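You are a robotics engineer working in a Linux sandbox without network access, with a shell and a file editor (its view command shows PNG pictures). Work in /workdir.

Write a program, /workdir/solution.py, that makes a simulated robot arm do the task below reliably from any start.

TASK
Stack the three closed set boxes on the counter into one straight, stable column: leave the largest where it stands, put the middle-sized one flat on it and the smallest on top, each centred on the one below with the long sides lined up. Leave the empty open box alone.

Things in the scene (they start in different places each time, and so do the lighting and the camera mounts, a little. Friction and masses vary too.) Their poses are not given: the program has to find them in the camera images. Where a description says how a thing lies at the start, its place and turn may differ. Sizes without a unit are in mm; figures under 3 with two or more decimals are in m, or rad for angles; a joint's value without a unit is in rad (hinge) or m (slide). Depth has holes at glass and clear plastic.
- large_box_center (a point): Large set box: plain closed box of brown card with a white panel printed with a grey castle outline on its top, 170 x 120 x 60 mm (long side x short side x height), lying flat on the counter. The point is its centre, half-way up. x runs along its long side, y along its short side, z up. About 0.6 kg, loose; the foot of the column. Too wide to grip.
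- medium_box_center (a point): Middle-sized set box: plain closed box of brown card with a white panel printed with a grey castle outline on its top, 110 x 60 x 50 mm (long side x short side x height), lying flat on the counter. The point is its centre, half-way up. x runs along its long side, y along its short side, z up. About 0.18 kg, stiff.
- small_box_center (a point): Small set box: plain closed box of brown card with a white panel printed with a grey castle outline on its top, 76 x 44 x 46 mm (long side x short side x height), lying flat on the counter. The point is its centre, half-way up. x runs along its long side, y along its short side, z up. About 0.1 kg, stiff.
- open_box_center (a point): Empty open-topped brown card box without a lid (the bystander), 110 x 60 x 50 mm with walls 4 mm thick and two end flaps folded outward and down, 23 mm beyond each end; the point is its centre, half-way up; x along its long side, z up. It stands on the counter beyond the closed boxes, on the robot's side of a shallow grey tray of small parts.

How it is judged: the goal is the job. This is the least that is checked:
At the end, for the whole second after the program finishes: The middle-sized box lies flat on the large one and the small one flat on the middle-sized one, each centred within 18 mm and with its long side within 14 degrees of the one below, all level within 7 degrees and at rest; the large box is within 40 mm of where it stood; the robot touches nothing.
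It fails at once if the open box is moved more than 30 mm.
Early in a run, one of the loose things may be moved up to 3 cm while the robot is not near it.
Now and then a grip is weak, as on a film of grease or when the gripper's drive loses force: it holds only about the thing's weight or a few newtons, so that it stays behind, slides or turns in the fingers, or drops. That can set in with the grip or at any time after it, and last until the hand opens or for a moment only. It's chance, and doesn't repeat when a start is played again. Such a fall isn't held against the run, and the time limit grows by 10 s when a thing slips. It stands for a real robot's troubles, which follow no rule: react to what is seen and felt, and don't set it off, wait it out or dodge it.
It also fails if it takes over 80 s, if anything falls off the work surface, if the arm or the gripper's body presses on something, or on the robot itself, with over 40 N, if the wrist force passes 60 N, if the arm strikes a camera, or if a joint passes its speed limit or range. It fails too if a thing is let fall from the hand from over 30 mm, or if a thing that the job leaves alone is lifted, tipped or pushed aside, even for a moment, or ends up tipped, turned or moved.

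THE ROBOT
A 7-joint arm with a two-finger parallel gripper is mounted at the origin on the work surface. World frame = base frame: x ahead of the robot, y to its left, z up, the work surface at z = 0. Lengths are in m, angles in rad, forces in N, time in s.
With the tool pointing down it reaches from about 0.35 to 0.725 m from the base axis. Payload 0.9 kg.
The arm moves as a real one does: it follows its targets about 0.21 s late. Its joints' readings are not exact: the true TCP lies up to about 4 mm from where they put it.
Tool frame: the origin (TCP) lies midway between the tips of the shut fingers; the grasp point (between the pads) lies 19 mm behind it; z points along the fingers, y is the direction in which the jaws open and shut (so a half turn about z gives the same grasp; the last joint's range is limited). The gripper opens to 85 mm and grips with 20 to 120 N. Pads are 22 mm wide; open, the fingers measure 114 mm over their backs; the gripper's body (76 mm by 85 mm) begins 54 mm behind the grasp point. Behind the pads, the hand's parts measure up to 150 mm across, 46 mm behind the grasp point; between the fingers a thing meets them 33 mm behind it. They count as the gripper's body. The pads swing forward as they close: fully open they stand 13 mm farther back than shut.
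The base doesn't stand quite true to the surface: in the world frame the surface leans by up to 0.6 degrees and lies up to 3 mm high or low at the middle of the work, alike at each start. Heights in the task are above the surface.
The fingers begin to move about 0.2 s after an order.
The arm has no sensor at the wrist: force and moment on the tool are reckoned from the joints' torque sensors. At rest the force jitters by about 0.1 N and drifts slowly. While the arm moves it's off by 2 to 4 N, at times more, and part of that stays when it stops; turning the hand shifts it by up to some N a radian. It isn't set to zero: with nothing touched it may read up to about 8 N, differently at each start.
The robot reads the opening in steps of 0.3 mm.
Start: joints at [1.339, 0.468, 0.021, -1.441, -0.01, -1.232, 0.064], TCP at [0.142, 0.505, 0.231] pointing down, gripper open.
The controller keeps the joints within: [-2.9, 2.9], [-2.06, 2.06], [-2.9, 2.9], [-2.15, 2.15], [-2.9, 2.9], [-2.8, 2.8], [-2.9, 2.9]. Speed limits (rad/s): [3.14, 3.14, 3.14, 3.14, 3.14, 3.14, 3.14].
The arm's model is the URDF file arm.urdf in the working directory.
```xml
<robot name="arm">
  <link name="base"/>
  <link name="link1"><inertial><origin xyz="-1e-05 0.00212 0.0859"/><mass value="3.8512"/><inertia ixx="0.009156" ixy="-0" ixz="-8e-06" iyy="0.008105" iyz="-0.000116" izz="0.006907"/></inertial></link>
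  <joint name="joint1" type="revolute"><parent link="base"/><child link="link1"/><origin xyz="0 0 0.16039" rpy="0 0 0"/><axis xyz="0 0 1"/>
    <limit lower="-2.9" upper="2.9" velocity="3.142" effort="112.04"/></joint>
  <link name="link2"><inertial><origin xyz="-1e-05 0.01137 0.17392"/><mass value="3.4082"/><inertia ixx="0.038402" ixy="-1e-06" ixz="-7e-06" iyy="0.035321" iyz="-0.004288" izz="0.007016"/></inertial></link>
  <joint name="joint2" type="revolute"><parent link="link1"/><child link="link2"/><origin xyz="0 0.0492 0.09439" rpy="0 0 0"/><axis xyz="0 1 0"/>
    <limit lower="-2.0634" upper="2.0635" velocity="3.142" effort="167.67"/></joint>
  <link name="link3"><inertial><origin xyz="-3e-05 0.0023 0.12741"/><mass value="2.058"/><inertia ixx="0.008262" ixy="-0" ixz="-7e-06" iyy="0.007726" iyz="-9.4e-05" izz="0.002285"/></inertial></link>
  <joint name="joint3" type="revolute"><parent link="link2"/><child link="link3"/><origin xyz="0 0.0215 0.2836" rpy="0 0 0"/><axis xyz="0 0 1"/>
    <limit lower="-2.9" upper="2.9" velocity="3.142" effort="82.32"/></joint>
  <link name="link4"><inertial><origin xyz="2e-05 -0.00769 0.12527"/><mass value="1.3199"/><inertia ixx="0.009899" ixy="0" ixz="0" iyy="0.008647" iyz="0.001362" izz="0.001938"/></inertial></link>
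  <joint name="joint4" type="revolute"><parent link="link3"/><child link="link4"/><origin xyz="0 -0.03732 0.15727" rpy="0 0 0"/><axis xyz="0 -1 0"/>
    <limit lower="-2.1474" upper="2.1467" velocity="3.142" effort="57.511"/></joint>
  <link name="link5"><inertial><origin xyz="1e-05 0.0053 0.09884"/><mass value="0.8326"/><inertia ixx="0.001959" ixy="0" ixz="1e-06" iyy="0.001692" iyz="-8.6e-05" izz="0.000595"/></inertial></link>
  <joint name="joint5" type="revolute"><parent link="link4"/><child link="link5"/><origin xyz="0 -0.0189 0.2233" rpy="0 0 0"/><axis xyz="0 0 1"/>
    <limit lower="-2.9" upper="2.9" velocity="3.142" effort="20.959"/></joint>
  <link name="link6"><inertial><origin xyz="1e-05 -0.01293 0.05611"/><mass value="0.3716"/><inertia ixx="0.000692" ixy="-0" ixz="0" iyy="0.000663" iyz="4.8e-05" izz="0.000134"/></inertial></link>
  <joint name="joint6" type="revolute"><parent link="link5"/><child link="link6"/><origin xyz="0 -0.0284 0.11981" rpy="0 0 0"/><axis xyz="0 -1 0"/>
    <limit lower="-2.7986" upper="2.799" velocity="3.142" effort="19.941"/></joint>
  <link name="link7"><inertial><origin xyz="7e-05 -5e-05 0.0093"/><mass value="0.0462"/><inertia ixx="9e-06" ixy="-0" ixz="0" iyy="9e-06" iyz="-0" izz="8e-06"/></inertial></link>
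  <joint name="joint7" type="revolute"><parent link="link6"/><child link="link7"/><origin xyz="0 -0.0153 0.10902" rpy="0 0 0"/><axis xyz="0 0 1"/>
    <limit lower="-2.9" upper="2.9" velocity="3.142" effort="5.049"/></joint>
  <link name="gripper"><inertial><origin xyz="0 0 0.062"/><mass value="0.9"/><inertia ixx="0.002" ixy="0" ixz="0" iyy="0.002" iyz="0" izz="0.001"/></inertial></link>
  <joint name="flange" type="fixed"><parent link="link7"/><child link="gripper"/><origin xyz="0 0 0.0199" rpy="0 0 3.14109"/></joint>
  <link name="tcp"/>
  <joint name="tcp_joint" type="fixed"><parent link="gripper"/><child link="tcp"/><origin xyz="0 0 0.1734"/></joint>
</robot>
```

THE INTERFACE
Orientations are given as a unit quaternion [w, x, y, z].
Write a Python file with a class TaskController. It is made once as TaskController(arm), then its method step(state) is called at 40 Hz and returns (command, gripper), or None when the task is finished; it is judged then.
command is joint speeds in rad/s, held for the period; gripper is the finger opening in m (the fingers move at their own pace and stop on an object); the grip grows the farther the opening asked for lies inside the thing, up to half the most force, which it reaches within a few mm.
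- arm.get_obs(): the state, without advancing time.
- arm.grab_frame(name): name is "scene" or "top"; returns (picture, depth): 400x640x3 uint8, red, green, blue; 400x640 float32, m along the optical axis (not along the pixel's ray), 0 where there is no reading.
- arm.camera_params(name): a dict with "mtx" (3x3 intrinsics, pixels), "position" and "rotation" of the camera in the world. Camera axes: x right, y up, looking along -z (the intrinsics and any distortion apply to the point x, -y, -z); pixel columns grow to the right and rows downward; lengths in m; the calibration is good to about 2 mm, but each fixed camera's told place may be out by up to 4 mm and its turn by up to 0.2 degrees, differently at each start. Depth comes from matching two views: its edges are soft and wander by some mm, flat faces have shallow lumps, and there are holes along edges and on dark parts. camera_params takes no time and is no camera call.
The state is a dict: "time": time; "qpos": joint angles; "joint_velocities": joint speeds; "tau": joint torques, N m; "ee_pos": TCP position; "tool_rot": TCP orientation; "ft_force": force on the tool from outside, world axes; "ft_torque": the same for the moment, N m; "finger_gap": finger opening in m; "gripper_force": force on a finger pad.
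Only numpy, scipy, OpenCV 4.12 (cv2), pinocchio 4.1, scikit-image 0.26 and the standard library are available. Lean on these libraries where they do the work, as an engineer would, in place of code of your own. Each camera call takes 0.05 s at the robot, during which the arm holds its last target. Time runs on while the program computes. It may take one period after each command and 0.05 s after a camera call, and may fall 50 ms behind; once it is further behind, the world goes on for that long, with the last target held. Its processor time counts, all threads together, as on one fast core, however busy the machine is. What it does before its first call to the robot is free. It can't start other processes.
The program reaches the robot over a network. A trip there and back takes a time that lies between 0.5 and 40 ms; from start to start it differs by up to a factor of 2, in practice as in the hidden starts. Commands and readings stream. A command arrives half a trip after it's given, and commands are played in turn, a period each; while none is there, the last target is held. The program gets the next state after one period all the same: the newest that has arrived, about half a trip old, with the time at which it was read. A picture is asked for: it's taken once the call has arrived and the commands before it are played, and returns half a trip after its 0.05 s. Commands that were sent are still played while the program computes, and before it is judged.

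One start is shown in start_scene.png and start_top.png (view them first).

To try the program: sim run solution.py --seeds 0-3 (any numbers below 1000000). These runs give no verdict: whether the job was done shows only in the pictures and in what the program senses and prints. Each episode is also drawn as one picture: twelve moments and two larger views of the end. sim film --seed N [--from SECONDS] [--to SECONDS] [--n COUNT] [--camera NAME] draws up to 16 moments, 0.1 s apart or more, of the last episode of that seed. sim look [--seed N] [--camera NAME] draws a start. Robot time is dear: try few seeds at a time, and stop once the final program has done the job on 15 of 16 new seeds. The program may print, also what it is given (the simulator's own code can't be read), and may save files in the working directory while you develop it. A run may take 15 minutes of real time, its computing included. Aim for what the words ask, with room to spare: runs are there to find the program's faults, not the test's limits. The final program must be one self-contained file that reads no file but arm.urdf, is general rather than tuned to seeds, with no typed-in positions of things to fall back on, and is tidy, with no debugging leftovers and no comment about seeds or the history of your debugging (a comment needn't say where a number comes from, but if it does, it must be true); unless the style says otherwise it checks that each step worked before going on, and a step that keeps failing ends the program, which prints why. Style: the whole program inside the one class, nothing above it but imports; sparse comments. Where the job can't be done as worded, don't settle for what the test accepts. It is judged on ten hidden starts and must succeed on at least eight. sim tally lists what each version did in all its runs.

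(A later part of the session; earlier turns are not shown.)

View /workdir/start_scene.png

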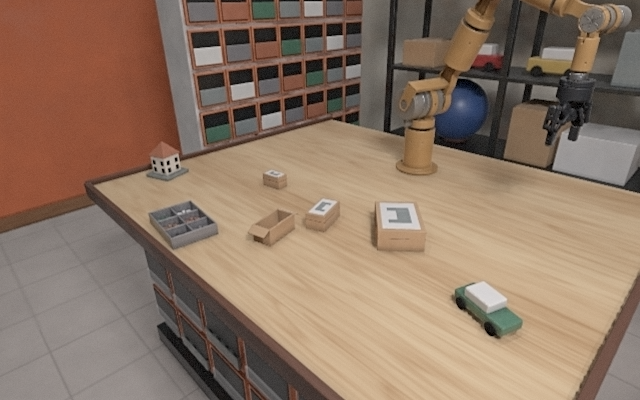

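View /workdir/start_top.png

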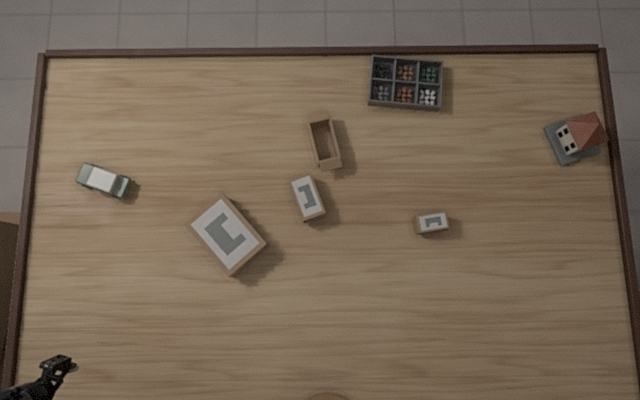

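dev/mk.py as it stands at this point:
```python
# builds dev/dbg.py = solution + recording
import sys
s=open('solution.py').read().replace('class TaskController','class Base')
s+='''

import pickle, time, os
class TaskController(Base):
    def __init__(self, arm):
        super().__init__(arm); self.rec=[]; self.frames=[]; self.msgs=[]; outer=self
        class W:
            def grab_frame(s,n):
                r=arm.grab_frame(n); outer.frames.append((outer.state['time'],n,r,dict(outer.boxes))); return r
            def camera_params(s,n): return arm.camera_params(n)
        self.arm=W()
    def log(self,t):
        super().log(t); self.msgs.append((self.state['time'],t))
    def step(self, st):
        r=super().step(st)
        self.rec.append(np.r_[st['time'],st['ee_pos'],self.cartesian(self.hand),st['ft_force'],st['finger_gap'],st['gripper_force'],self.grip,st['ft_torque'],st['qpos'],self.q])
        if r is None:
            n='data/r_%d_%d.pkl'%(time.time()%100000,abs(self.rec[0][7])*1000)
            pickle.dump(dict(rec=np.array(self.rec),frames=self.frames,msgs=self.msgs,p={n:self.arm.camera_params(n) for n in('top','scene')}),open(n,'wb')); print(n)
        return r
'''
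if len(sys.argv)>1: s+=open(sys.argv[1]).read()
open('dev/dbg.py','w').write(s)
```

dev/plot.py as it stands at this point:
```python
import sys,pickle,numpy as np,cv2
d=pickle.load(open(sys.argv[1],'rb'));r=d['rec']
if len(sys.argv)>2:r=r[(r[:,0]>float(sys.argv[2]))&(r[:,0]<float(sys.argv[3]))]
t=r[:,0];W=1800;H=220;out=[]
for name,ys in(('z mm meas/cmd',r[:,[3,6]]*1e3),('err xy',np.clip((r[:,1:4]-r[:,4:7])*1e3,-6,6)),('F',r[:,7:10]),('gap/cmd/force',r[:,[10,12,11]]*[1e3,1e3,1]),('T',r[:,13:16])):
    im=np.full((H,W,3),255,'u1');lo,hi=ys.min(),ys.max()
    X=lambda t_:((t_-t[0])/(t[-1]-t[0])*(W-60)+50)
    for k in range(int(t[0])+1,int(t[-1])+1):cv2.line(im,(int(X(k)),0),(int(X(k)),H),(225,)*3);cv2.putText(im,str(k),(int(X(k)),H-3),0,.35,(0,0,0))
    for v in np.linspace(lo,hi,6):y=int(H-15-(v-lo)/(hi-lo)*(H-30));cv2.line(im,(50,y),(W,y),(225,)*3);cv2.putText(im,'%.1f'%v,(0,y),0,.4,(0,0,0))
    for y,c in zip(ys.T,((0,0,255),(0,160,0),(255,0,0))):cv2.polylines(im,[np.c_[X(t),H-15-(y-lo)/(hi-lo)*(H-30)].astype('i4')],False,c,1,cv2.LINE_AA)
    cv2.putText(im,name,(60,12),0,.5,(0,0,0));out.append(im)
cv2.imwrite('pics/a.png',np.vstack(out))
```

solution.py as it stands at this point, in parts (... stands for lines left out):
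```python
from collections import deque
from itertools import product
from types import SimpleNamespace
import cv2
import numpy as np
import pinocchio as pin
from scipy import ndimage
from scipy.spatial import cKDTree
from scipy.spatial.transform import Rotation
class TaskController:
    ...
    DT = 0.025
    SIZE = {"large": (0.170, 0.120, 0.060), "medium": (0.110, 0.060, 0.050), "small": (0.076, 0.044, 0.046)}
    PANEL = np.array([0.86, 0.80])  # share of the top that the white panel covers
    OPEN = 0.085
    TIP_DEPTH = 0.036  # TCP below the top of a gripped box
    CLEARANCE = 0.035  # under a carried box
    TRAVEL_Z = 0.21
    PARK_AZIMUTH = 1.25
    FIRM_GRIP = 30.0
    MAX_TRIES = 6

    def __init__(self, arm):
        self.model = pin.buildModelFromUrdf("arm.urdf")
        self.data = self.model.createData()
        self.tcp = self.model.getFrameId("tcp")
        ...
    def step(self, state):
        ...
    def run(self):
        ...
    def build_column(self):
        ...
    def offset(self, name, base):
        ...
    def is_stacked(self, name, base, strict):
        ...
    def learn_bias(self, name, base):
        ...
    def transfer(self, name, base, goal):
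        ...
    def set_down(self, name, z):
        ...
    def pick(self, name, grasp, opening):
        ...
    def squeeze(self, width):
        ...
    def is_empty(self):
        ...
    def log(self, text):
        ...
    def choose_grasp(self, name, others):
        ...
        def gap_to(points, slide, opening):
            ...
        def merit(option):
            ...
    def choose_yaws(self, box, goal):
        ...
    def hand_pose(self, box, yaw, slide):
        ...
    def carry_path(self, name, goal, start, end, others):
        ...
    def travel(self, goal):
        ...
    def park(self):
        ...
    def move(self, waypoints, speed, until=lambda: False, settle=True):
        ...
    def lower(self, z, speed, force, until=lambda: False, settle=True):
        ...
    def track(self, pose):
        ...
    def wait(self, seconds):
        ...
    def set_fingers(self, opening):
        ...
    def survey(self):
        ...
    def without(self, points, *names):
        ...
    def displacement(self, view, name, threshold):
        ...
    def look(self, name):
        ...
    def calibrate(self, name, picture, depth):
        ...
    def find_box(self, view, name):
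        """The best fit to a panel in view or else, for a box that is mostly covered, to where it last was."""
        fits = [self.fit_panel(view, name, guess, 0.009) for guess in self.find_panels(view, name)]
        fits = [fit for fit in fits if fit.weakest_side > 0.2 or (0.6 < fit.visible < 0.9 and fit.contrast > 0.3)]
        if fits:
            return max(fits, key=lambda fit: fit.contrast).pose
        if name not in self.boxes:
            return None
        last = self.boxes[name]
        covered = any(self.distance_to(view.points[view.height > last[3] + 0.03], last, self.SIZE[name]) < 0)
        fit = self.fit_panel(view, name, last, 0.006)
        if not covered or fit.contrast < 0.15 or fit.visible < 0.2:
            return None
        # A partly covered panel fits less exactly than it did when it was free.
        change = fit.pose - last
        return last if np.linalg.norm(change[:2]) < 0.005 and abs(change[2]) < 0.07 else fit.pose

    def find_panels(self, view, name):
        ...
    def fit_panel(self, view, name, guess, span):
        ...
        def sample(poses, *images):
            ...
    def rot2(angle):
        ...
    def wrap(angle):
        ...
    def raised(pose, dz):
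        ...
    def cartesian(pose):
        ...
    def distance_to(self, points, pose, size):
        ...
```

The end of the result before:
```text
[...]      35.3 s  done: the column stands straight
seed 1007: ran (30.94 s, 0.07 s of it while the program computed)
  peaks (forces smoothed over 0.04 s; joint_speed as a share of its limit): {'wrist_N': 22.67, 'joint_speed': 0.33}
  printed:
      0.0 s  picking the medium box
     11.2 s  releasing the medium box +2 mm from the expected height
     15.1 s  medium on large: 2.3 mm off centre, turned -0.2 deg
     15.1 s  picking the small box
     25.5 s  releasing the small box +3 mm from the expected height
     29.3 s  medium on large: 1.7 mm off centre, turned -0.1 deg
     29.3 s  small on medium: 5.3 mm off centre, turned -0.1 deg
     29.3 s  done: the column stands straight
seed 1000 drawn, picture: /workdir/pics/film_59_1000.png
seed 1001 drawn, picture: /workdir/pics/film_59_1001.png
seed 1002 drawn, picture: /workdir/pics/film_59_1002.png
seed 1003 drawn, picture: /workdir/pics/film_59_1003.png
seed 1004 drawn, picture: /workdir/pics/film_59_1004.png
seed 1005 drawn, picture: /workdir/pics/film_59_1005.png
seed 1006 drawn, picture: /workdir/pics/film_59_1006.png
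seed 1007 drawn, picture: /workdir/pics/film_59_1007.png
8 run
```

```bash
cd /workdir; mv data/r_* old; cat > dev/short.txt <<'E'
    def transfer(self,name,base,goal):
        yield from self.pick(name,self.hand_pose(self.boxes[name],self.choose_yaws(self.boxes[name],goal)[0],0),.085)
        yield from self.wait(.5); yield from self.set_fingers(.085)
        raise RuntimeError('test end')
E
python3 dev/mk.py dev/short.txt; sim run dev/dbg.py --seeds 1000,1003; python3 - <<'E'
import pickle,glob,numpy as np
np.set_printoptions(precision=1,suppress=True,linewidth=200)
for f in glob.glob('data/r_*'):
    r=pickle.load(open(f,'rb'))['rec'];i=np.argmax(r[:,11]>3);print(f);print((r[i-6:i+40:2][:,[0,7,8,9,10,12,11]]*[1,1,1,1,1e3,1e3,1]).T)
E
```

```text
seed 1000: ran (7.38 s, 0.05 s of it while the program computed)
  peaks (forces smoothed over 0.04 s; joint_speed as a share of its limit): {'wrist_N': 5.47, 'joint_speed': 0.26}
  printed:
      0.0 s  picking the medium box
      5.9 s  stopped: test end
    data/r_15472_1372.pkl
seed 1003: ran (7.31 s, 0.07 s of it while the program computed)
  peaks (forces smoothed over 0.04 s; joint_speed as a share of its limit): {'wrist_N': 4.34, 'joint_speed': 0.27}
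  printed:
      0.0 s  picking the medium box
      5.8 s  stopped: test end
    data/r_15473_172.pkl
seed 1000 drawn, picture: /workdir/pics/film_61_1000.png
seed 1003 drawn, picture: /workdir/pics/film_61_1003.png
2 run
data/r_15472_1372.pkl
[[ 4.3  4.3  4.4  4.4  4.5  4.5  4.6  4.6  4.7  4.7  4.8  4.8  4.9  4.9  5.   5.   5.1  5.1  5.2  5.2  5.3  5.3  5.4]
 [-1.3 -0.7 -0.5 -1.4  0.  -1.6 -1.3 -1.  -1.8 -2.  -1.1 -0.9 -1.  -0.9 -1.2 -1.1 -1.1 -1.3 -1.5 -1.4 -1.4 -1.5 -1.6]
 [-2.2 -2.2 -1.5 -1.5 -2.3 -3.3 -2.3 -1.7 -1.9 -2.  -2.1 -2.5 -2.1 -1.9 -1.9 -2.2 -2.2 -1.6 -1.4 -1.9 -1.9 -2.1 -2.1]
 [-3.8 -3.7 -2.9  1.4 -4.8 -5.7 -5.7 -4.8 -4.7 -5.1 -4.5 -4.6 -4.8 -5.2 -5.5 -5.6 -5.8 -5.7 -6.  -6.  -6.  -6.1 -6.1]
 [65.5 63.2 61.3 59.7 59.  59.  59.  59.  59.  59.  59.  59.  59.  59.  59.  59.  59.  59.  59.3 59.3 59.3 59.3 59.3]
 [56.  44.  44.  44.  44.  44.  44.  44.  44.  44.  44.  44.  44.  44.  44.  44.  44.  44.  44.  44.  85.  85.  85. ]
 [ 0.   0.1  0.1 22.5 64.4 64.4 64.4 64.4 64.4 64.4 64.4 64.4 64.6 64.6 64.6 64.6 50.3 48.4 48.1 48.  48.  48.  48. ]]
data/r_15473_172.pkl
[[ 4.2  4.2  4.3  4.3  4.4  4.5  4.5  4.5  4.6  4.7  4.7  4.8  4.8  4.8  4.9  5.   5.   5.   5.1  5.2  5.2  5.2  5.3]
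 [ 1.3  1.9  1.8  1.7  0.8  0.6  0.   0.2  0.7  0.2 -0.7 -0.3 -0.3 -0.4 -0.8 -1.  -0.9 -0.9 -0.7 -0.8 -0.7 -0.7 -0.7]
 [ 2.4  3.3  3.3  4.4  3.5  2.3  2.2  3.   3.2  3.4  3.1  3.5  3.6  3.   3.9  3.8  3.9  3.8  4.   4.   3.8  3.9  3.9]
 [ 0.2  1.6  1.6  3.3  0.3  0.6  0.5  0.4  1.   0.8  0.8  0.6  0.8  0.7  1.1  1.3  1.3  1.5  1.5  1.5  1.6  1.4  1.4]
 [65.5 63.2 61.3 59.7 59.  59.  59.  59.  59.  59.  59.3 59.3 59.3 59.3 59.3 59.3 59.3 59.3 59.3 59.3 59.3 59.3 59.3]
 [56.  44.  44.  44.  44.  44.  44.  44.  44.  44.  44.  44.  44.  44.  44.  44.  44.  44.  44.  44.  85.  85.  85. ]
 [ 0.   0.4  0.4 26.  64.5 64.5 64.6 64.6 64.6 64.6 51.3 44.9 43.9 43.7 43.7 43.7 43.7 43.7 43.7 43.7 43.7 43.7 43.7]]
```

```bash
cd /workdir; cat > dev/gf.py <<'E'
import pickle,glob,sys,numpy as np
np.set_printoptions(precision=0,suppress=True,linewidth=220)
for f in sys.argv[1:]:
    r=pickle.load(open(f,'rb'))['rec'];g=r[:,11]>3
    for i in np.flatnonzero(g[1:]&~g[:-1]):
        e=i+1+np.argmax(~g[i+1:])
        if e-i>10:print(f[6:],'%.1f'%r[i,0],'gap %.1f'%(r[i+8,10]*1e3),r[i+3:e:6,11].astype(int))
E
python3 dev/gf.py old/r_152* old/r_153* old/r_15196* old/r_149*
```

```text
15204_911.pkl 4.5 gap 59.0 [64 64 64 64 64 64 64 64 64 64 64 64 64 64 64 64 64 64 64 64 64 64 64 64 64 64 64 64 64 64 64 64 64 64 64 64 64 66 66]
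15204_911.pkl 18.9 gap 43.0 [60 60 60 60 60 60 60 60 60 60 60]
15204_911.pkl 29.1 gap 43.0 [60 60 60 60 60 60 60 60 60 60 60 60 60 60 60 60 60 60 60 60 60 60 60 60 60 60 60 60 62 62]
15205_1535.pkl 5.8 gap 59.0 [64 64 64 64 64 64 64 64 64 64 64 64 64 64 64 64 64 64 64 64]
15205_1535.pkl 16.7 gap 59.0 [64 64 64 64 64 64 64 64 64 64 64 64 64 64 64 64 64 64 64 64 64 64 64 65 65 65]
15205_1535.pkl 28.7 gap 43.0 [60 60 60 60 60 60 60 60 60 60 60 60 60 60 60 60 60 60 60 60 60 60 60 60 60 60 60 60 60 61 61 61]
15212_585.pkl 11.9 gap 59.0 [64 64 64 64 64 64 64 64 64 64 64 64 64]
15212_585.pkl 22.4 gap 59.0 [64 64 64 64 64 64 64 64 64 64 64 64 64 64 64 64 64 64 64 64 64 64 65 65 65]
15212_585.pkl 33.9 gap 43.0 [60 60 60 60 60 60 60 60 60 60 60 60 60 60 60 60 60 60 60 60 60 60 60 60 60 60 60 60 60 62 62]
15313_1199.pkl 4.9 gap 59.0 [64 64 64 64 64 64 64 64 64 64 64 64 64 64 64 64 64 64 64 64 64 64 64 64 64 64 64 64 64 64 64 64 64 64 64 64 65 65 65]
15313_1199.pkl 19.9 gap 43.4 [60 60 60 60 60 60 60 13 60 60 60 60 60 60 60 60 60 60 60 60 60 60 60 60 60 60 60 60 60 60 60 60 60 60 60 60 60 60 60 60 60 60 60 60 60 60 60 60 60 62 62 62]
15313_1199.pkl 35.1 gap 43.0 [60 60 60 60 60 60 60 60 60 60 60 60 60 60 60 60 60 60 60 60 60 60 60 60 60 60 60 60 60 60 60 60 60 60 60 60 60 60 60 60 60 60 60 60 60 60 60 62 62 62]
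15313_1199.pkl 52.8 gap 43.0 [60 60 60 60 60 60 60 60 60 60 60 60 60 60 60 60 60 60 60 60 60 60 60 60 60 60 60 60 60 60 60 60 60 60 60 60 60 60 60 60 60 60 60 60 60 60 60 60 60 60 62 62]
15196_5032.pkl 4.6 gap 59.0 [64 64 64 64 64 64 64 64 64 64 64 64 64 64 64 64 64 64 64 64 64 64 64 64 64 64 64 64 64 66 66 66]
15196_5032.pkl 17.8 gap 43.0 [60 60 60 60 60 60 60 60 60 60 60 60 60 60]
15196_5032.pkl 20.1 gap 28.0 [3 4 4 4 4 3]
14902_911.pkl 4.5 gap 59.3 [57 57 57 57 58 64 64 64 64 64 64 64 64 64 64 64 64 64 64 64 64 64 64 64 64 64 64 64 64 64 64 64 64 64 64 64 64 65 66 66]
14902_911.pkl 19.1 gap 43.0 [58 58 58 58 58 60 60 60 60 60 60 60 60 60 60 60 60 60 60 60 60 60 60 60 60 60 60 60 60 60 60 61 62 62]
14903_224.pkl 5.2 gap 59.0 [59 59 59 59 59 64 64 64 64 64 64 64 64 64 64 64 64 64 64 64 64 64 64 64 64 64 64 64 64 64 64 65 65 66]
14903_224.pkl 19.1 gap 43.4 [58 58 58 58 58 60 60 60 60 60 60 60 60 60 60 60 60 60 60 60 60 60 60 60 60 60 60 60 60 60 60 60 60 60 60 60 60 60 60 61 61 61]
14914_585.pkl 11.8 gap 59.0 [59 59 59 59 59 64 64 64 64 64 64 64 64 64 64 64 64 64 64 64 64 64 64 64 64 64 64 64 64 64 65 65]
14914_585.pkl 24.5 gap 43.0 [57 57 57 57 57 60 60 60 60 60 60 60 60 60 60 60 60 60 60 60 60 60 60 60 60 60 60 60 60 61 62 62]
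14932_1003.pkl 11.1 gap 59.3 [59 59 59 60 60 64 64 64 64 64 64 64 64 64 64 64 64 64 64 64 64 64 64 64 64 64 64 64 64 64 64 64 64 64 64 64 64 64 64 64 64 64 64 64 64 64 64 65 65]
14932_1003.pkl 25.8 gap 59.3 [61 61 61 61 61 64 64 64 64 64 64 64 64 64 64 64 64 64 64 64 64 64 65 65 65]
14932_1003.pkl 37.6 gap 43.4 [59 59 59 59 59 60 60 60 60 60 60 60 60 60 60 60 60 60 60 60 60 60 60 60 60 60 60 60 60 60 60 60 61 62]
```

```bash
cd /workdir; mv data/r_* old; cat > dev/short.txt <<'E'
    FIRM_GRIP=0
    def transfer(self,name,base,goal):
        g=self.hand_pose(self.boxes[name],self.choose_yaws(self.boxes[name],goal)[0],0)
        yield from self.pick(name,g,.085)
        for k in range(5):
            yield from self.wait(.8)
            yield from self.move([self.raised(g,.035)],.12,until=self.is_empty)
            yield from self.set_down(name,g[2]); yield from self.set_fingers(.085)
            if k==4:break
            yield from self.move([g],.05); yield from self.squeeze(.06)
        raise RuntimeError('test end')
E
python3 dev/mk.py dev/short.txt; sim run dev/dbg.py --seeds 1003; python3 dev/gf.py data/r_*; python3 dev/plot.py data/r_*
```

View /workdir/pics/a.png

```text
seed 1003: ran (37.73 s, 0.07 s of it while the program computed)
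  peaks (forces smoothed over 0.04 s; joint_speed as a share of its limit): {'wrist_N': 15.61, 'joint_speed': 0.27}
  printed:
      0.0 s  picking the medium box
      8.6 s  releasing the medium box +1 mm from the expected height
     15.2 s  releasing the medium box +2 mm from the expected height
     21.8 s  releasing the medium box +1 mm from the expected height
     28.5 s  releasing the medium box +2 mm from the expected height
     35.1 s  releasing the medium box +2 mm from the expected height
     36.2 s  stopped: test end
    data/r_15542_172.pkl
seed 1003 drawn, picture: /workdir/pics/film_62_1003.png
1 run
_15542_172.pkl 4.3 gap 59.0 [64 64 64 64 64 64 64 64 64 64 64 64 64 64 64 64 64 64 64 64 64 64 64 64 64 64 64 66 66 66]
_15542_172.pkl 11.0 gap 59.0 [64 64 64 64 64 64 64 64 64 64 64 64 64 64 64 64 64 64 64 64 64 64 64 64 64 64 64 66 66]
_15542_172.pkl 17.6 gap 59.0 [64 64 64 64 64 64 64 64 64 64 64 64 64 64 64 64 64 64 64 64 64 64 64 64 64 64 64 66 66 66]
_15542_172.pkl 24.3 gap 59.0 [64 64 64 64 64 64 64 64 64 64 64 64 64 64 64 64 64 64 64 64 64 64 64 64 64 64 64 66 66]
_15542_172.pkl 30.9 gap 59.0 [63 63 64 64 64 64 64 64 64 64 64 64 64 64 64 64 64 64 64 64 64 64 64 64 64 64 64 66 66]
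```

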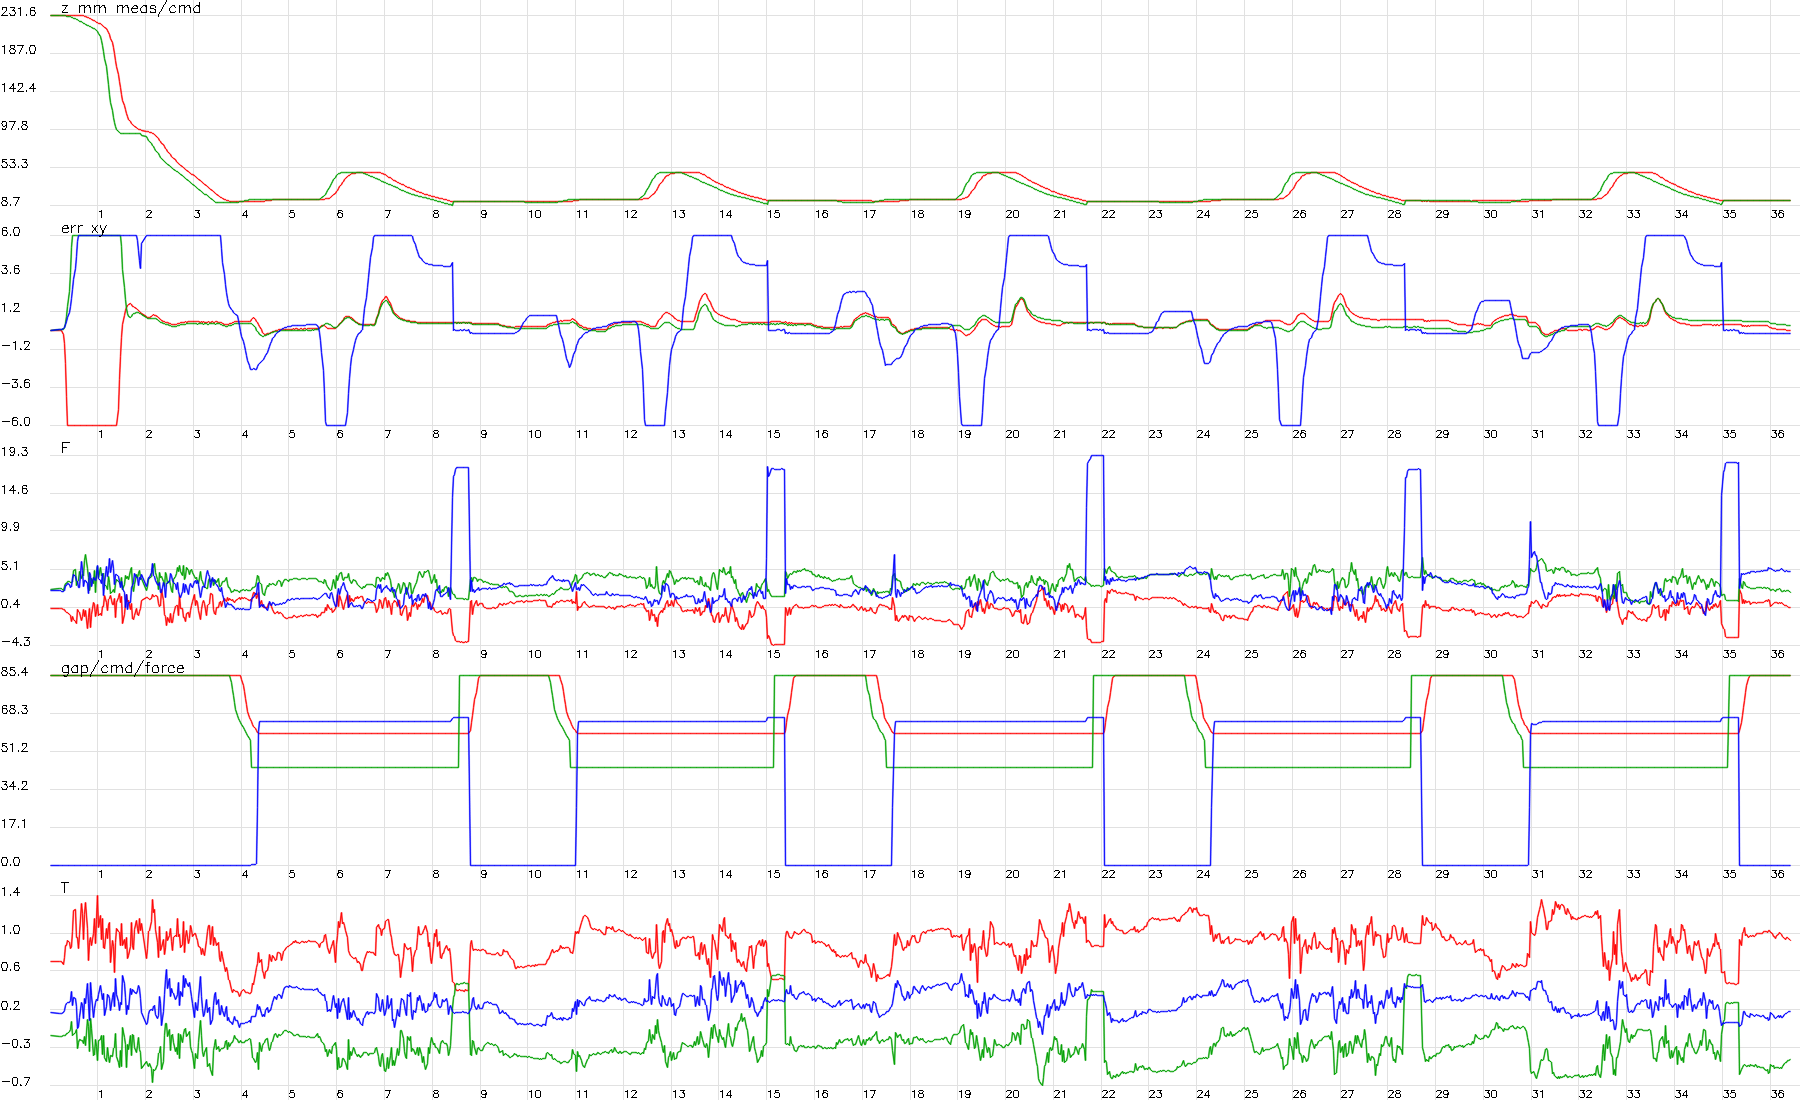

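```bash
cd /workdir; sed -i 's/FIRM_GRIP = 30.0/FIRM_GRIP = 52.0  # pad force; a sound grip reads about 60 N/; s/np.linalg.norm(change\[:2\]) < 0.005 and abs(change\[2\]) < 0.07/np.linalg.norm(change[:2]) < 0.007 and abs(change[2]) < 0.09/' solution.py; grep -n -e "FIRM_GRIP =" -e "< 0.09" solution.py; sim run solution.py --seeds 2000-2007 | grep -v -e printed -e drawn;  sim run solution.py --seeds 2008-2015 | grep -v -e printed -e drawn
```

```text
28:    FIRM_GRIP = 52.0  # pad force; a sound grip reads about 60 N
427:        return last if np.linalg.norm(change[:2]) < 0.007 and abs(change[2]) < 0.09 else fit.pose
seed 2000: ran (17.87 s, 0.07 s of it while the program computed)
  peaks (forces smoothed over 0.04 s; joint_speed as a share of its limit): {'wrist_N': 12.24, 'joint_speed': 0.43}
      0.0 s  picking the medium box
     12.4 s  releasing the medium box +2 mm from the expected height
     16.2 s  medium on large: 3.9 mm off centre, turned -0.7 deg
     16.2 s  stopped: cannot grip the small box without disturbing what stands beside it
seed 2001: ran (53.28 s, 0.06 s of it while the program computed)
  peaks (forces smoothed over 0.04 s; joint_speed as a share of its limit): {'wrist_N': 14.12, 'joint_speed': 0.42}
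      0.0 s  picking the medium box
      2.3 s  a box has moved; looking again
      5.8 s  picking the medium box
     17.3 s  releasing the medium box +2 mm from the expected height
     20.9 s  medium on large: 1.9 mm off centre, turned 0.3 deg
     20.9 s  picking the small box
     27.9 s  the grip on the small box has gone weak; putting it back
     32.8 s  releasing the small box -9 mm from the expected height
     36.7 s  medium on large: 1.5 mm off centre, turned 0.1 deg
     36.7 s  picking the small box
     48.1 s  releasing the small box -0 mm from the expected height
     51.6 s  medium on large: 1.7 mm off centre, turned 0.2 deg
     51.6 s  small on medium: 3.7 mm off centre, turned 0.1 deg
     51.6 s  done: the column stands straight
seed 2002: ran (37.9 s, 0.08 s of it while the program computed)
  peaks (forces smoothed over 0.04 s; joint_speed as a share of its limit): {'wrist_N': 11.96, 'joint_speed': 0.43}
      0.0 s  picking the medium box
      2.4 s  a box has moved; looking again
      5.9 s  picking the medium box
     16.6 s  releasing the medium box +2 mm from the expected height
     20.2 s  medium on large: 3.0 mm off centre, turned -0.0 deg
     20.2 s  picking the small box
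     25.2 s  poor grip on the small box: 44 mm, 8 N
     32.6 s  releasing the small box +3 mm from the expected height
     36.3 s  medium on large: 3.6 mm off centre, turned -0.2 deg
     36.3 s  small on medium: 2.6 mm off centre, turned -0.1 deg
     36.3 s  done: the column stands straight
seed 2003: ran (31.17 s, 0.06 s of it while the program computed)
  peaks (forces smoothed over 0.04 s; joint_speed as a share of its limit): {'wrist_N': 14.43, 'joint_speed': 0.29}
      0.0 s  picking the medium box
     12.6 s  releasing the medium box -2 mm from the expected height
     16.1 s  medium on large: 1.8 mm off centre, turned 0.3 deg
     16.1 s  picking the small box
     26.1 s  releasing the small box +1 mm from the expected height
     29.6 s  medium on large: 1.5 mm off centre, turned 0.4 deg
     29.6 s  small on medium: 1.7 mm off centre, turned -0.4 deg
     29.6 s  done: the column stands straight
seed 2004: ran (29.61 s, 0.08 s of it while the program computed)
  peaks (forces smoothed over 0.04 s; joint_speed as a share of its limit): {'wrist_N': 17.43, 'joint_speed': 0.34}
      0.0 s  picking the medium box
     10.3 s  releasing the medium box +0 mm from the expected height
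     13.8 s  medium on large: 5.5 mm off centre, turned 0.4 deg
     13.8 s  picking the small box
     24.6 s  releasing the small box +1 mm from the expected height
     28.0 s  medium on large: 5.9 mm off centre, turned 0.7 deg
     28.0 s  small on medium: 3.6 mm off centre, turned -0.1 deg
     28.0 s  done: the column stands straight
seed 2005: ran (38.06 s, 0.06 s of it while the program computed)
  peaks (forces smoothed over 0.04 s; joint_speed as a share of its limit): {'wrist_N': 15.65, 'joint_speed': 0.29}
      0.0 s  picking the medium box
      3.6 s  a box has moved; looking again
      7.4 s  picking the medium box
     19.0 s  releasing the medium box +2 mm from the expected height
     22.7 s  medium on large: 2.2 mm off centre, turned -0.9 deg
     22.7 s  picking the small box
     32.8 s  releasing the small box +2 mm from the expected height
     36.4 s  medium on large: 2.0 mm off centre, turned -0.9 deg
     36.4 s  small on medium: 0.6 mm off centre, turned -0.2 deg
     36.4 s  done: the column stands straight
seed 2006: ran (38.6 s, 0.06 s of it while the program computed)
  peaks (forces smoothed over 0.04 s; joint_speed as a share of its limit): {'wrist_N': 20.7, 'joint_speed': 0.38}
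      0.0 s  picking the medium box
      3.5 s  a box has moved; looking again
      7.0 s  picking the medium box
     18.9 s  releasing the medium box +1 mm from the expected height
     22.8 s  medium on large: 3.2 mm off centre, turned -0.2 deg
     22.8 s  picking the small box
     33.1 s  releasing the small box +1 mm from the expected height
     37.0 s  medium on large: 3.1 mm off centre, turned -0.0 deg
     37.0 s  small on medium: 1.4 mm off centre, turned -0.4 deg
     37.0 s  done: the column stands straight
seed 2007: ran (40.14 s, 0.07 s of it while the program computed)
  peaks (forces smoothed over 0.04 s; joint_speed as a share of its limit): {'wrist_N': 16.93, 'joint_speed': 0.44}
      0.0 s  picking the medium box
      3.4 s  a box has moved; looking again
      7.3 s  picking the medium box
     20.5 s  releasing the medium box +1 mm from the expected height
     23.8 s  medium on large: 3.6 mm off centre, turned 0.0 deg
     23.8 s  picking the small box
     35.4 s  releasing the small box -1 mm from the expected height
     38.5 s  medium on large: 3.8 mm off centre, turned -0.6 deg
     38.5 s  small on medium: 2.4 mm off centre, turned 0.4 deg
     38.5 s  done: the column stands straight
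8 run
seed 2008: ran (40.48 s, 0.11 s of it while the program computed)
  peaks (forces smoothed over 0.04 s; joint_speed as a share of its limit): {'wrist_N': 12.51, 'joint_speed': 0.49}
      0.0 s  picking the medium box
      2.8 s  a box has moved; looking again
      5.9 s  picking the medium box
     17.6 s  releasing the medium box +1 mm from the expected height
     21.5 s  medium on large: 2.9 mm off centre, turned -0.6 deg
     21.5 s  picking the small box
     35.0 s  releasing the small box -0 mm from the expected height
     38.9 s  medium on large: 2.6 mm off centre, turned -0.8 deg
     38.9 s  small on medium: 4.7 mm off centre, turned -0.7 deg
     38.9 s  done: the column stands straight
seed 2009: ran (30.31 s, 0.07 s of it while the program computed)
  peaks (forces smoothed over 0.04 s; joint_speed as a share of its limit): {'wrist_N': 17.41, 'joint_speed': 0.31}
      0.0 s  picking the medium box
     10.6 s  releasing the medium box +1 mm from the expected height
     14.4 s  medium on large: 5.3 mm off centre, turned -0.1 deg
     14.4 s  picking the small box
     25.0 s  releasing the small box +1 mm from the expected height
     28.7 s  medium on large: 5.4 mm off centre, turned 0.2 deg
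     28.7 s  small on medium: 2.5 mm off centre, turned -0.8 deg
     28.7 s  done: the column stands straight
seed 2010: ran (39.73 s, 0.07 s of it while the program computed)
  peaks (forces smoothed over 0.04 s; joint_speed as a share of its limit): {'wrist_N': 18.29, 'joint_speed': 0.32}
      0.0 s  picking the medium box
      3.8 s  a box has moved; looking again
      7.6 s  picking the medium box
     20.4 s  releasing the medium box +1 mm from the expected height
     24.0 s  medium on large: 6.4 mm off centre, turned 0.1 deg
     24.0 s  picking the small box
     34.6 s  releasing the small box +1 mm from the expected height
     38.1 s  medium on large: 6.4 mm off centre, turned 0.0 deg
     38.1 s  small on medium: 2.2 mm off centre, turned -0.6 deg
     38.1 s  done: the column stands straight
seed 2011: ran (35.47 s, 0.05 s of it while the program computed)
  peaks (forces smoothed over 0.04 s; joint_speed as a share of its limit): {'wrist_N': 19.89, 'joint_speed': 0.4}
      0.0 s  picking the medium box
      2.6 s  a box has moved; looking again
      5.6 s  picking the medium box
     15.6 s  releasing the medium box +1 mm from the expected height
     18.9 s  medium on large: 3.4 mm off centre, turned -0.4 deg
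     18.9 s  picking the small box
     30.7 s  releasing the small box +2 mm from the expected height
     33.8 s  medium on large: 3.8 mm off centre, turned 0.5 deg
     33.8 s  small on medium: 3.8 mm off centre, turned -0.2 deg
     33.8 s  done: the column stands straight
seed 2012: ran (37.81 s, 0.06 s of it while the program computed)
  peaks (forces smoothed over 0.04 s; joint_speed as a share of its limit): {'wrist_N': 12.58, 'joint_speed': 0.45}
      0.0 s  picking the medium box
      2.2 s  a box has moved; looking again
      5.5 s  picking the medium box
     15.4 s  releasing the medium box +8 mm from the expected height
     19.7 s  medium on large: 3.3 mm off centre, turned -0.2 deg
     19.7 s  picking the small box
     31.9 s  releasing the small box -0 mm from the expected height
     36.2 s  medium on large: 3.0 mm off centre, turned -0.1 deg
     36.2 s  small on medium: 3.6 mm off centre, turned -1.1 deg
     36.2 s  done: the column stands straight
seed 2013: ran (32.87 s, 0.06 s of it while the program computed)
  peaks (forces smoothed over 0.04 s; joint_speed as a share of its limit): {'wrist_N': 12.52, 'joint_speed': 0.4}
      0.0 s  picking the medium box
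     11.7 s  releasing the medium box +1 mm from the expected height
     15.2 s  medium on large: 3.2 mm off centre, turned -0.4 deg
     15.2 s  picking the small box
     20.4 s  poor grip on the small box: 44 mm, 17 N
     27.8 s  releasing the small box +1 mm from the expected height
     31.2 s  medium on large: 3.1 mm off centre, turned -0.6 deg
     31.2 s  small on medium: 1.9 mm off centre, turned -0.4 deg
     31.2 s  done: the column stands straight
seed 2014: ran (31.29 s)
  peaks (forces smoothed over 0.04 s; joint_speed as a share of its limit): {'wrist_N': 11.31, 'joint_speed': 0.29}
      0.0 s  picking the medium box
     10.4 s  releasing the medium box +1 mm from the expected height
     14.4 s  medium on large: 7.1 mm off centre, turned -0.1 deg
     14.4 s  picking the small box
     25.7 s  releasing the small box -0 mm from the expected height
     29.7 s  medium on large: 6.7 mm off centre, turned -0.5 deg
     29.7 s  small on medium: 6.1 mm off centre, turned 0.3 deg
     29.7 s  done: the column stands straight
seed 2015: ran (37.54 s)
  peaks (forces smoothed over 0.04 s; joint_speed as a share of its limit): {'wrist_N': 16.48, 'joint_speed': 0.6}
      0.0 s  picking the medium box
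      3.3 s  a box has moved; looking again
      6.9 s  picking the medium box
     18.6 s  releasing the medium box +1 mm from the expected height
     22.1 s  medium on large: 2.9 mm off centre, turned -0.6 deg
     22.1 s  picking the small box
     32.5 s  releasing the small box +2 mm from the expected height
     35.9 s  medium on large: 2.7 mm off centre, turned -0.4 deg
     35.9 s  small on medium: 2.8 mm off centre, turned -0.1 deg
     35.9 s  done: the column stands straight
8 run
```

```bash
cd /workdir; ls pics | grep _20; cp pics/film_*_2000.png pics/b.png; python3 - <<'E'
import cv2,glob,numpy as np
fs=sorted(glob.glob('pics/film_*_20??.png'),key=lambda f:f[-8:])
t=[]
for f in fs:
    im=cv2.imread(f)[675:,600:][100:380,30:530].copy();cv2.putText(im,f[-8:-4],(5,20),0,.7,(0,255,255),2);t.append(im)
cv2.imwrite('pics/a.png',np.vstack([np.hstack(t[i:i+4]) for i in range(0,16,4)]))
E
```

View /workdir/pics/b.png

View /workdir/pics/a.png

```text
film_70_2000.png
film_70_2001.png
film_70_2002.png
film_70_2003.png
film_70_2004.png
film_70_2005.png
film_70_2006.png
film_70_2007.png
film_78_2008.png
film_78_2009.png
film_78_2010.png
film_78_2011.png
film_78_2012.png
film_78_2013.png
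film_78_2014.png
film_78_2015.png
```

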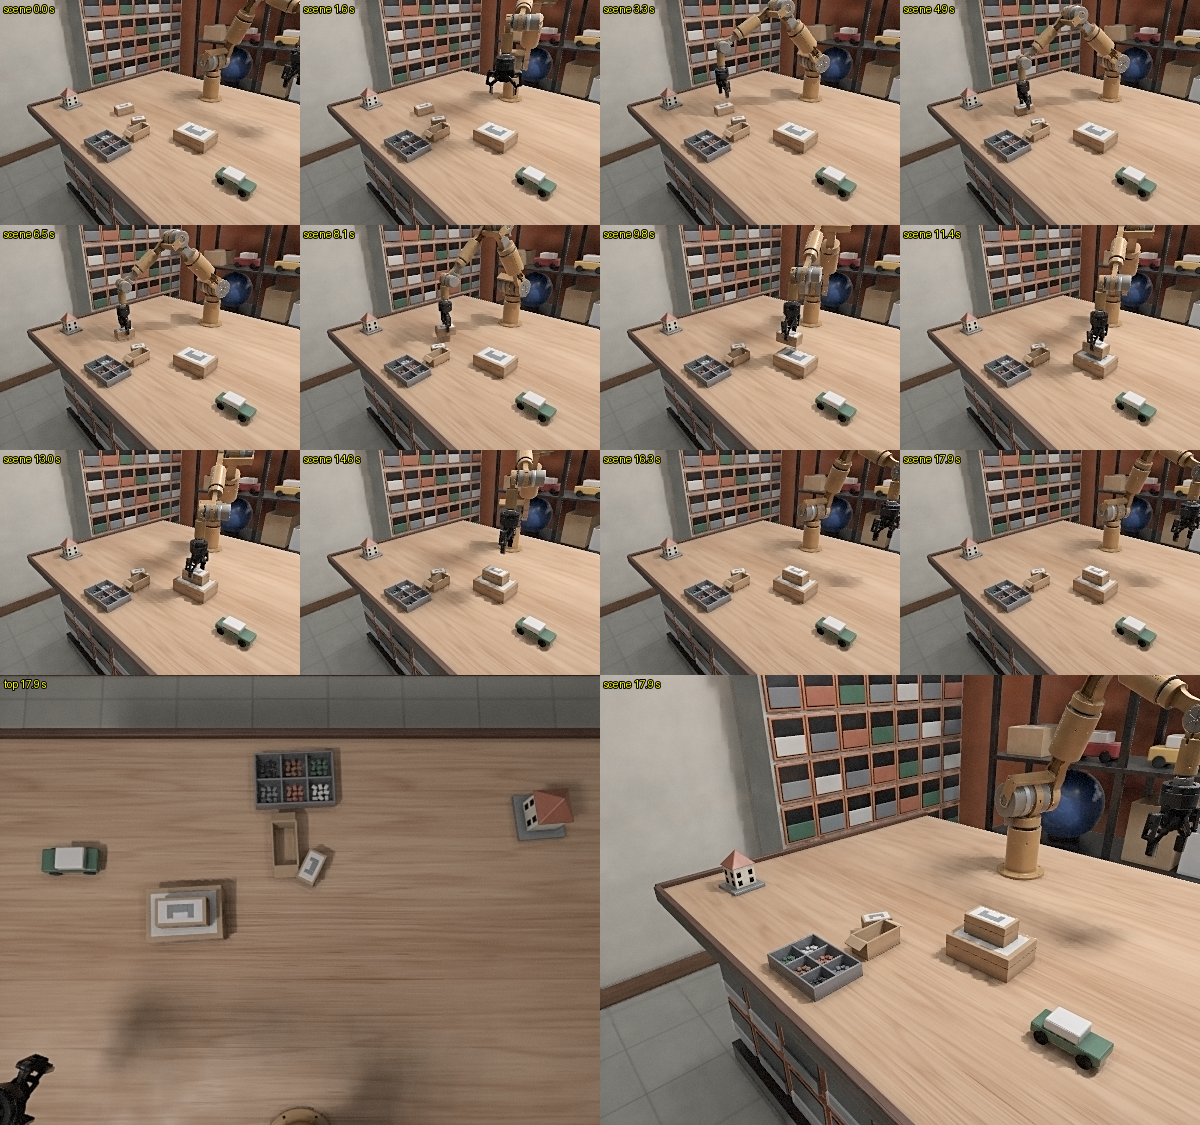

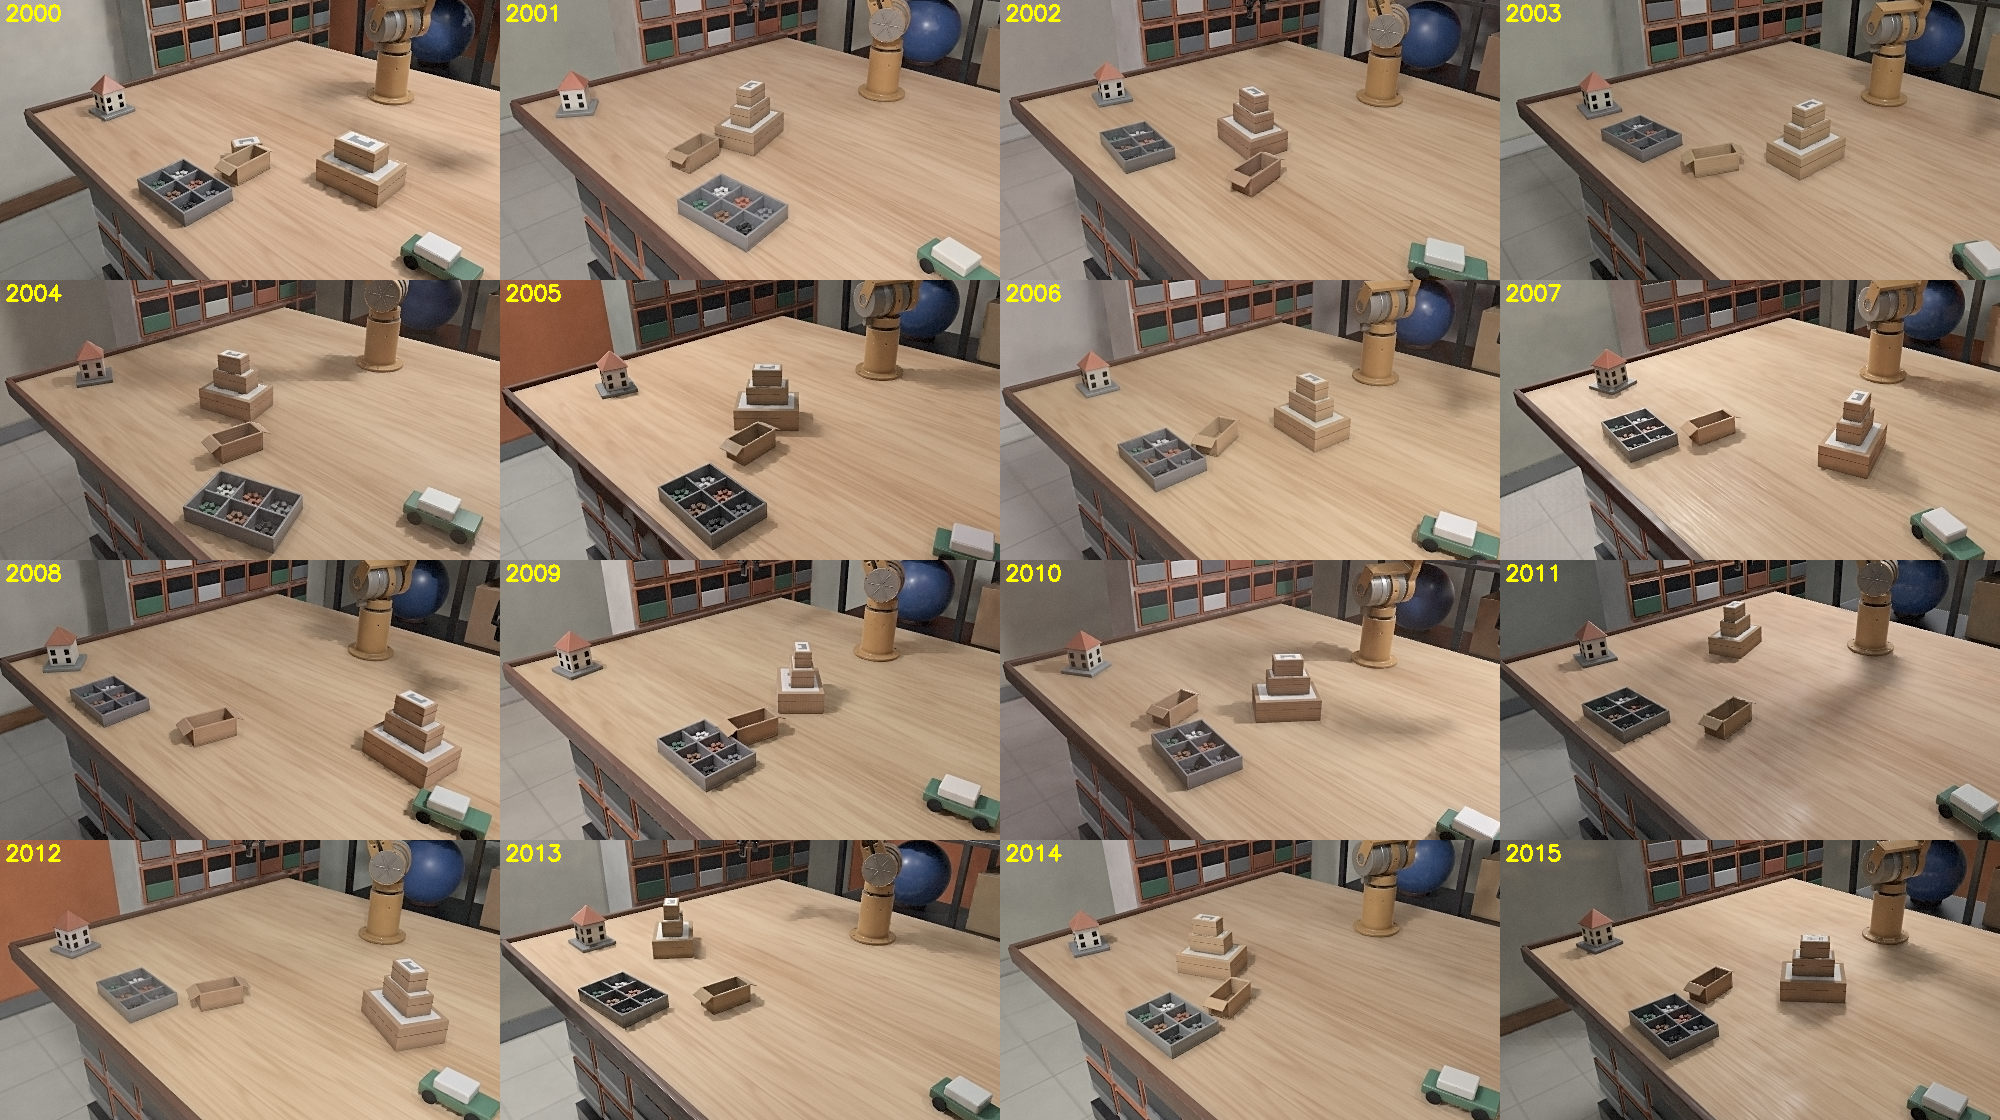

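```bash
cd /workdir; sim tally solution.py; rm -rf dev data old __pycache__; ls; grep -n "#" solution.py
```

```text
version 1, dev/grab.py: 6 runs, on seeds 0-5; peak wrist force 0 N, highest fall 0 mm, largest shift of a thing to be left alone 0 mm
version 2, dev/dbg.py: 2 runs, on seeds 0-1; peak wrist force 17 N, highest fall 0 mm, largest shift of a thing to be left alone 0 mm
version 3, dev/dbg.py: 8 runs, on seeds 2-9; peak wrist force 33 N, highest fall 0 mm, largest shift of a thing to be left alone 0 mm
version 4, dev/dbg.py: 30 runs, on seeds 100-129; peak wrist force 0 N, highest fall 0 mm, largest shift of a thing to be left alone 0 mm
version 5, dev/dbg.py: 4 runs, on seeds 3-4,7-8; peak wrist force 16 N, highest fall 66 mm, largest shift of a thing to be left alone 0 mm
version 6, dev/dbg.py: 1 runs, on seeds 124; peak wrist force 13 N, highest fall 0 mm, largest shift of a thing to be left alone 0 mm
version 7, solution.py: 8 runs, on seeds 1000-1007; peak wrist force 23 N, highest fall 0 mm, largest shift of a thing to be left alone 0 mm
version 8, dev/dbg.py: 2 runs, on seeds 1000,1003; peak wrist force 6 N, highest fall 0 mm, largest shift of a thing to be left alone 0 mm
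version 9, dev/dbg.py: 1 runs, on seeds 1003; peak wrist force 16 N, highest fall 0 mm, largest shift of a thing to be left alone 0 mm
version 10, solution.py as it stands: 16 runs, on seeds 2000-2015; peak wrist force 21 N, highest fall 0 mm, largest shift of a thing to be left alone 0 mm
arm.urdf
pics
solution.py
start_scene.png
start_top.png
22:    PANEL = np.array([0.86, 0.80])  # share of the top that the white panel covers
24:    TIP_DEPTH = 0.036  # TCP below the top of a gripped box
25:    CLEARANCE = 0.035  # under a carried box
28:    FIRM_GRIP = 52.0  # pad force; a sound grip reads about 60 N
56:    # Task
147:        # A box that has slid or turned in the fingers touches early; it takes more force to trust that.
165:            self.move_alarm += 0.004  # a shadow must not raise the alarm for ever
196:    # Planning
256:    # Motion
332:    # Vision
355:            # The two cameras err independently, so the hand aims between them.
388:        white = blue - camera.tint * red  # about zero on wood and card, in light or shade
425:        # A partly covered panel fits less exactly than it did when it was free.
484:    # Geometry
```

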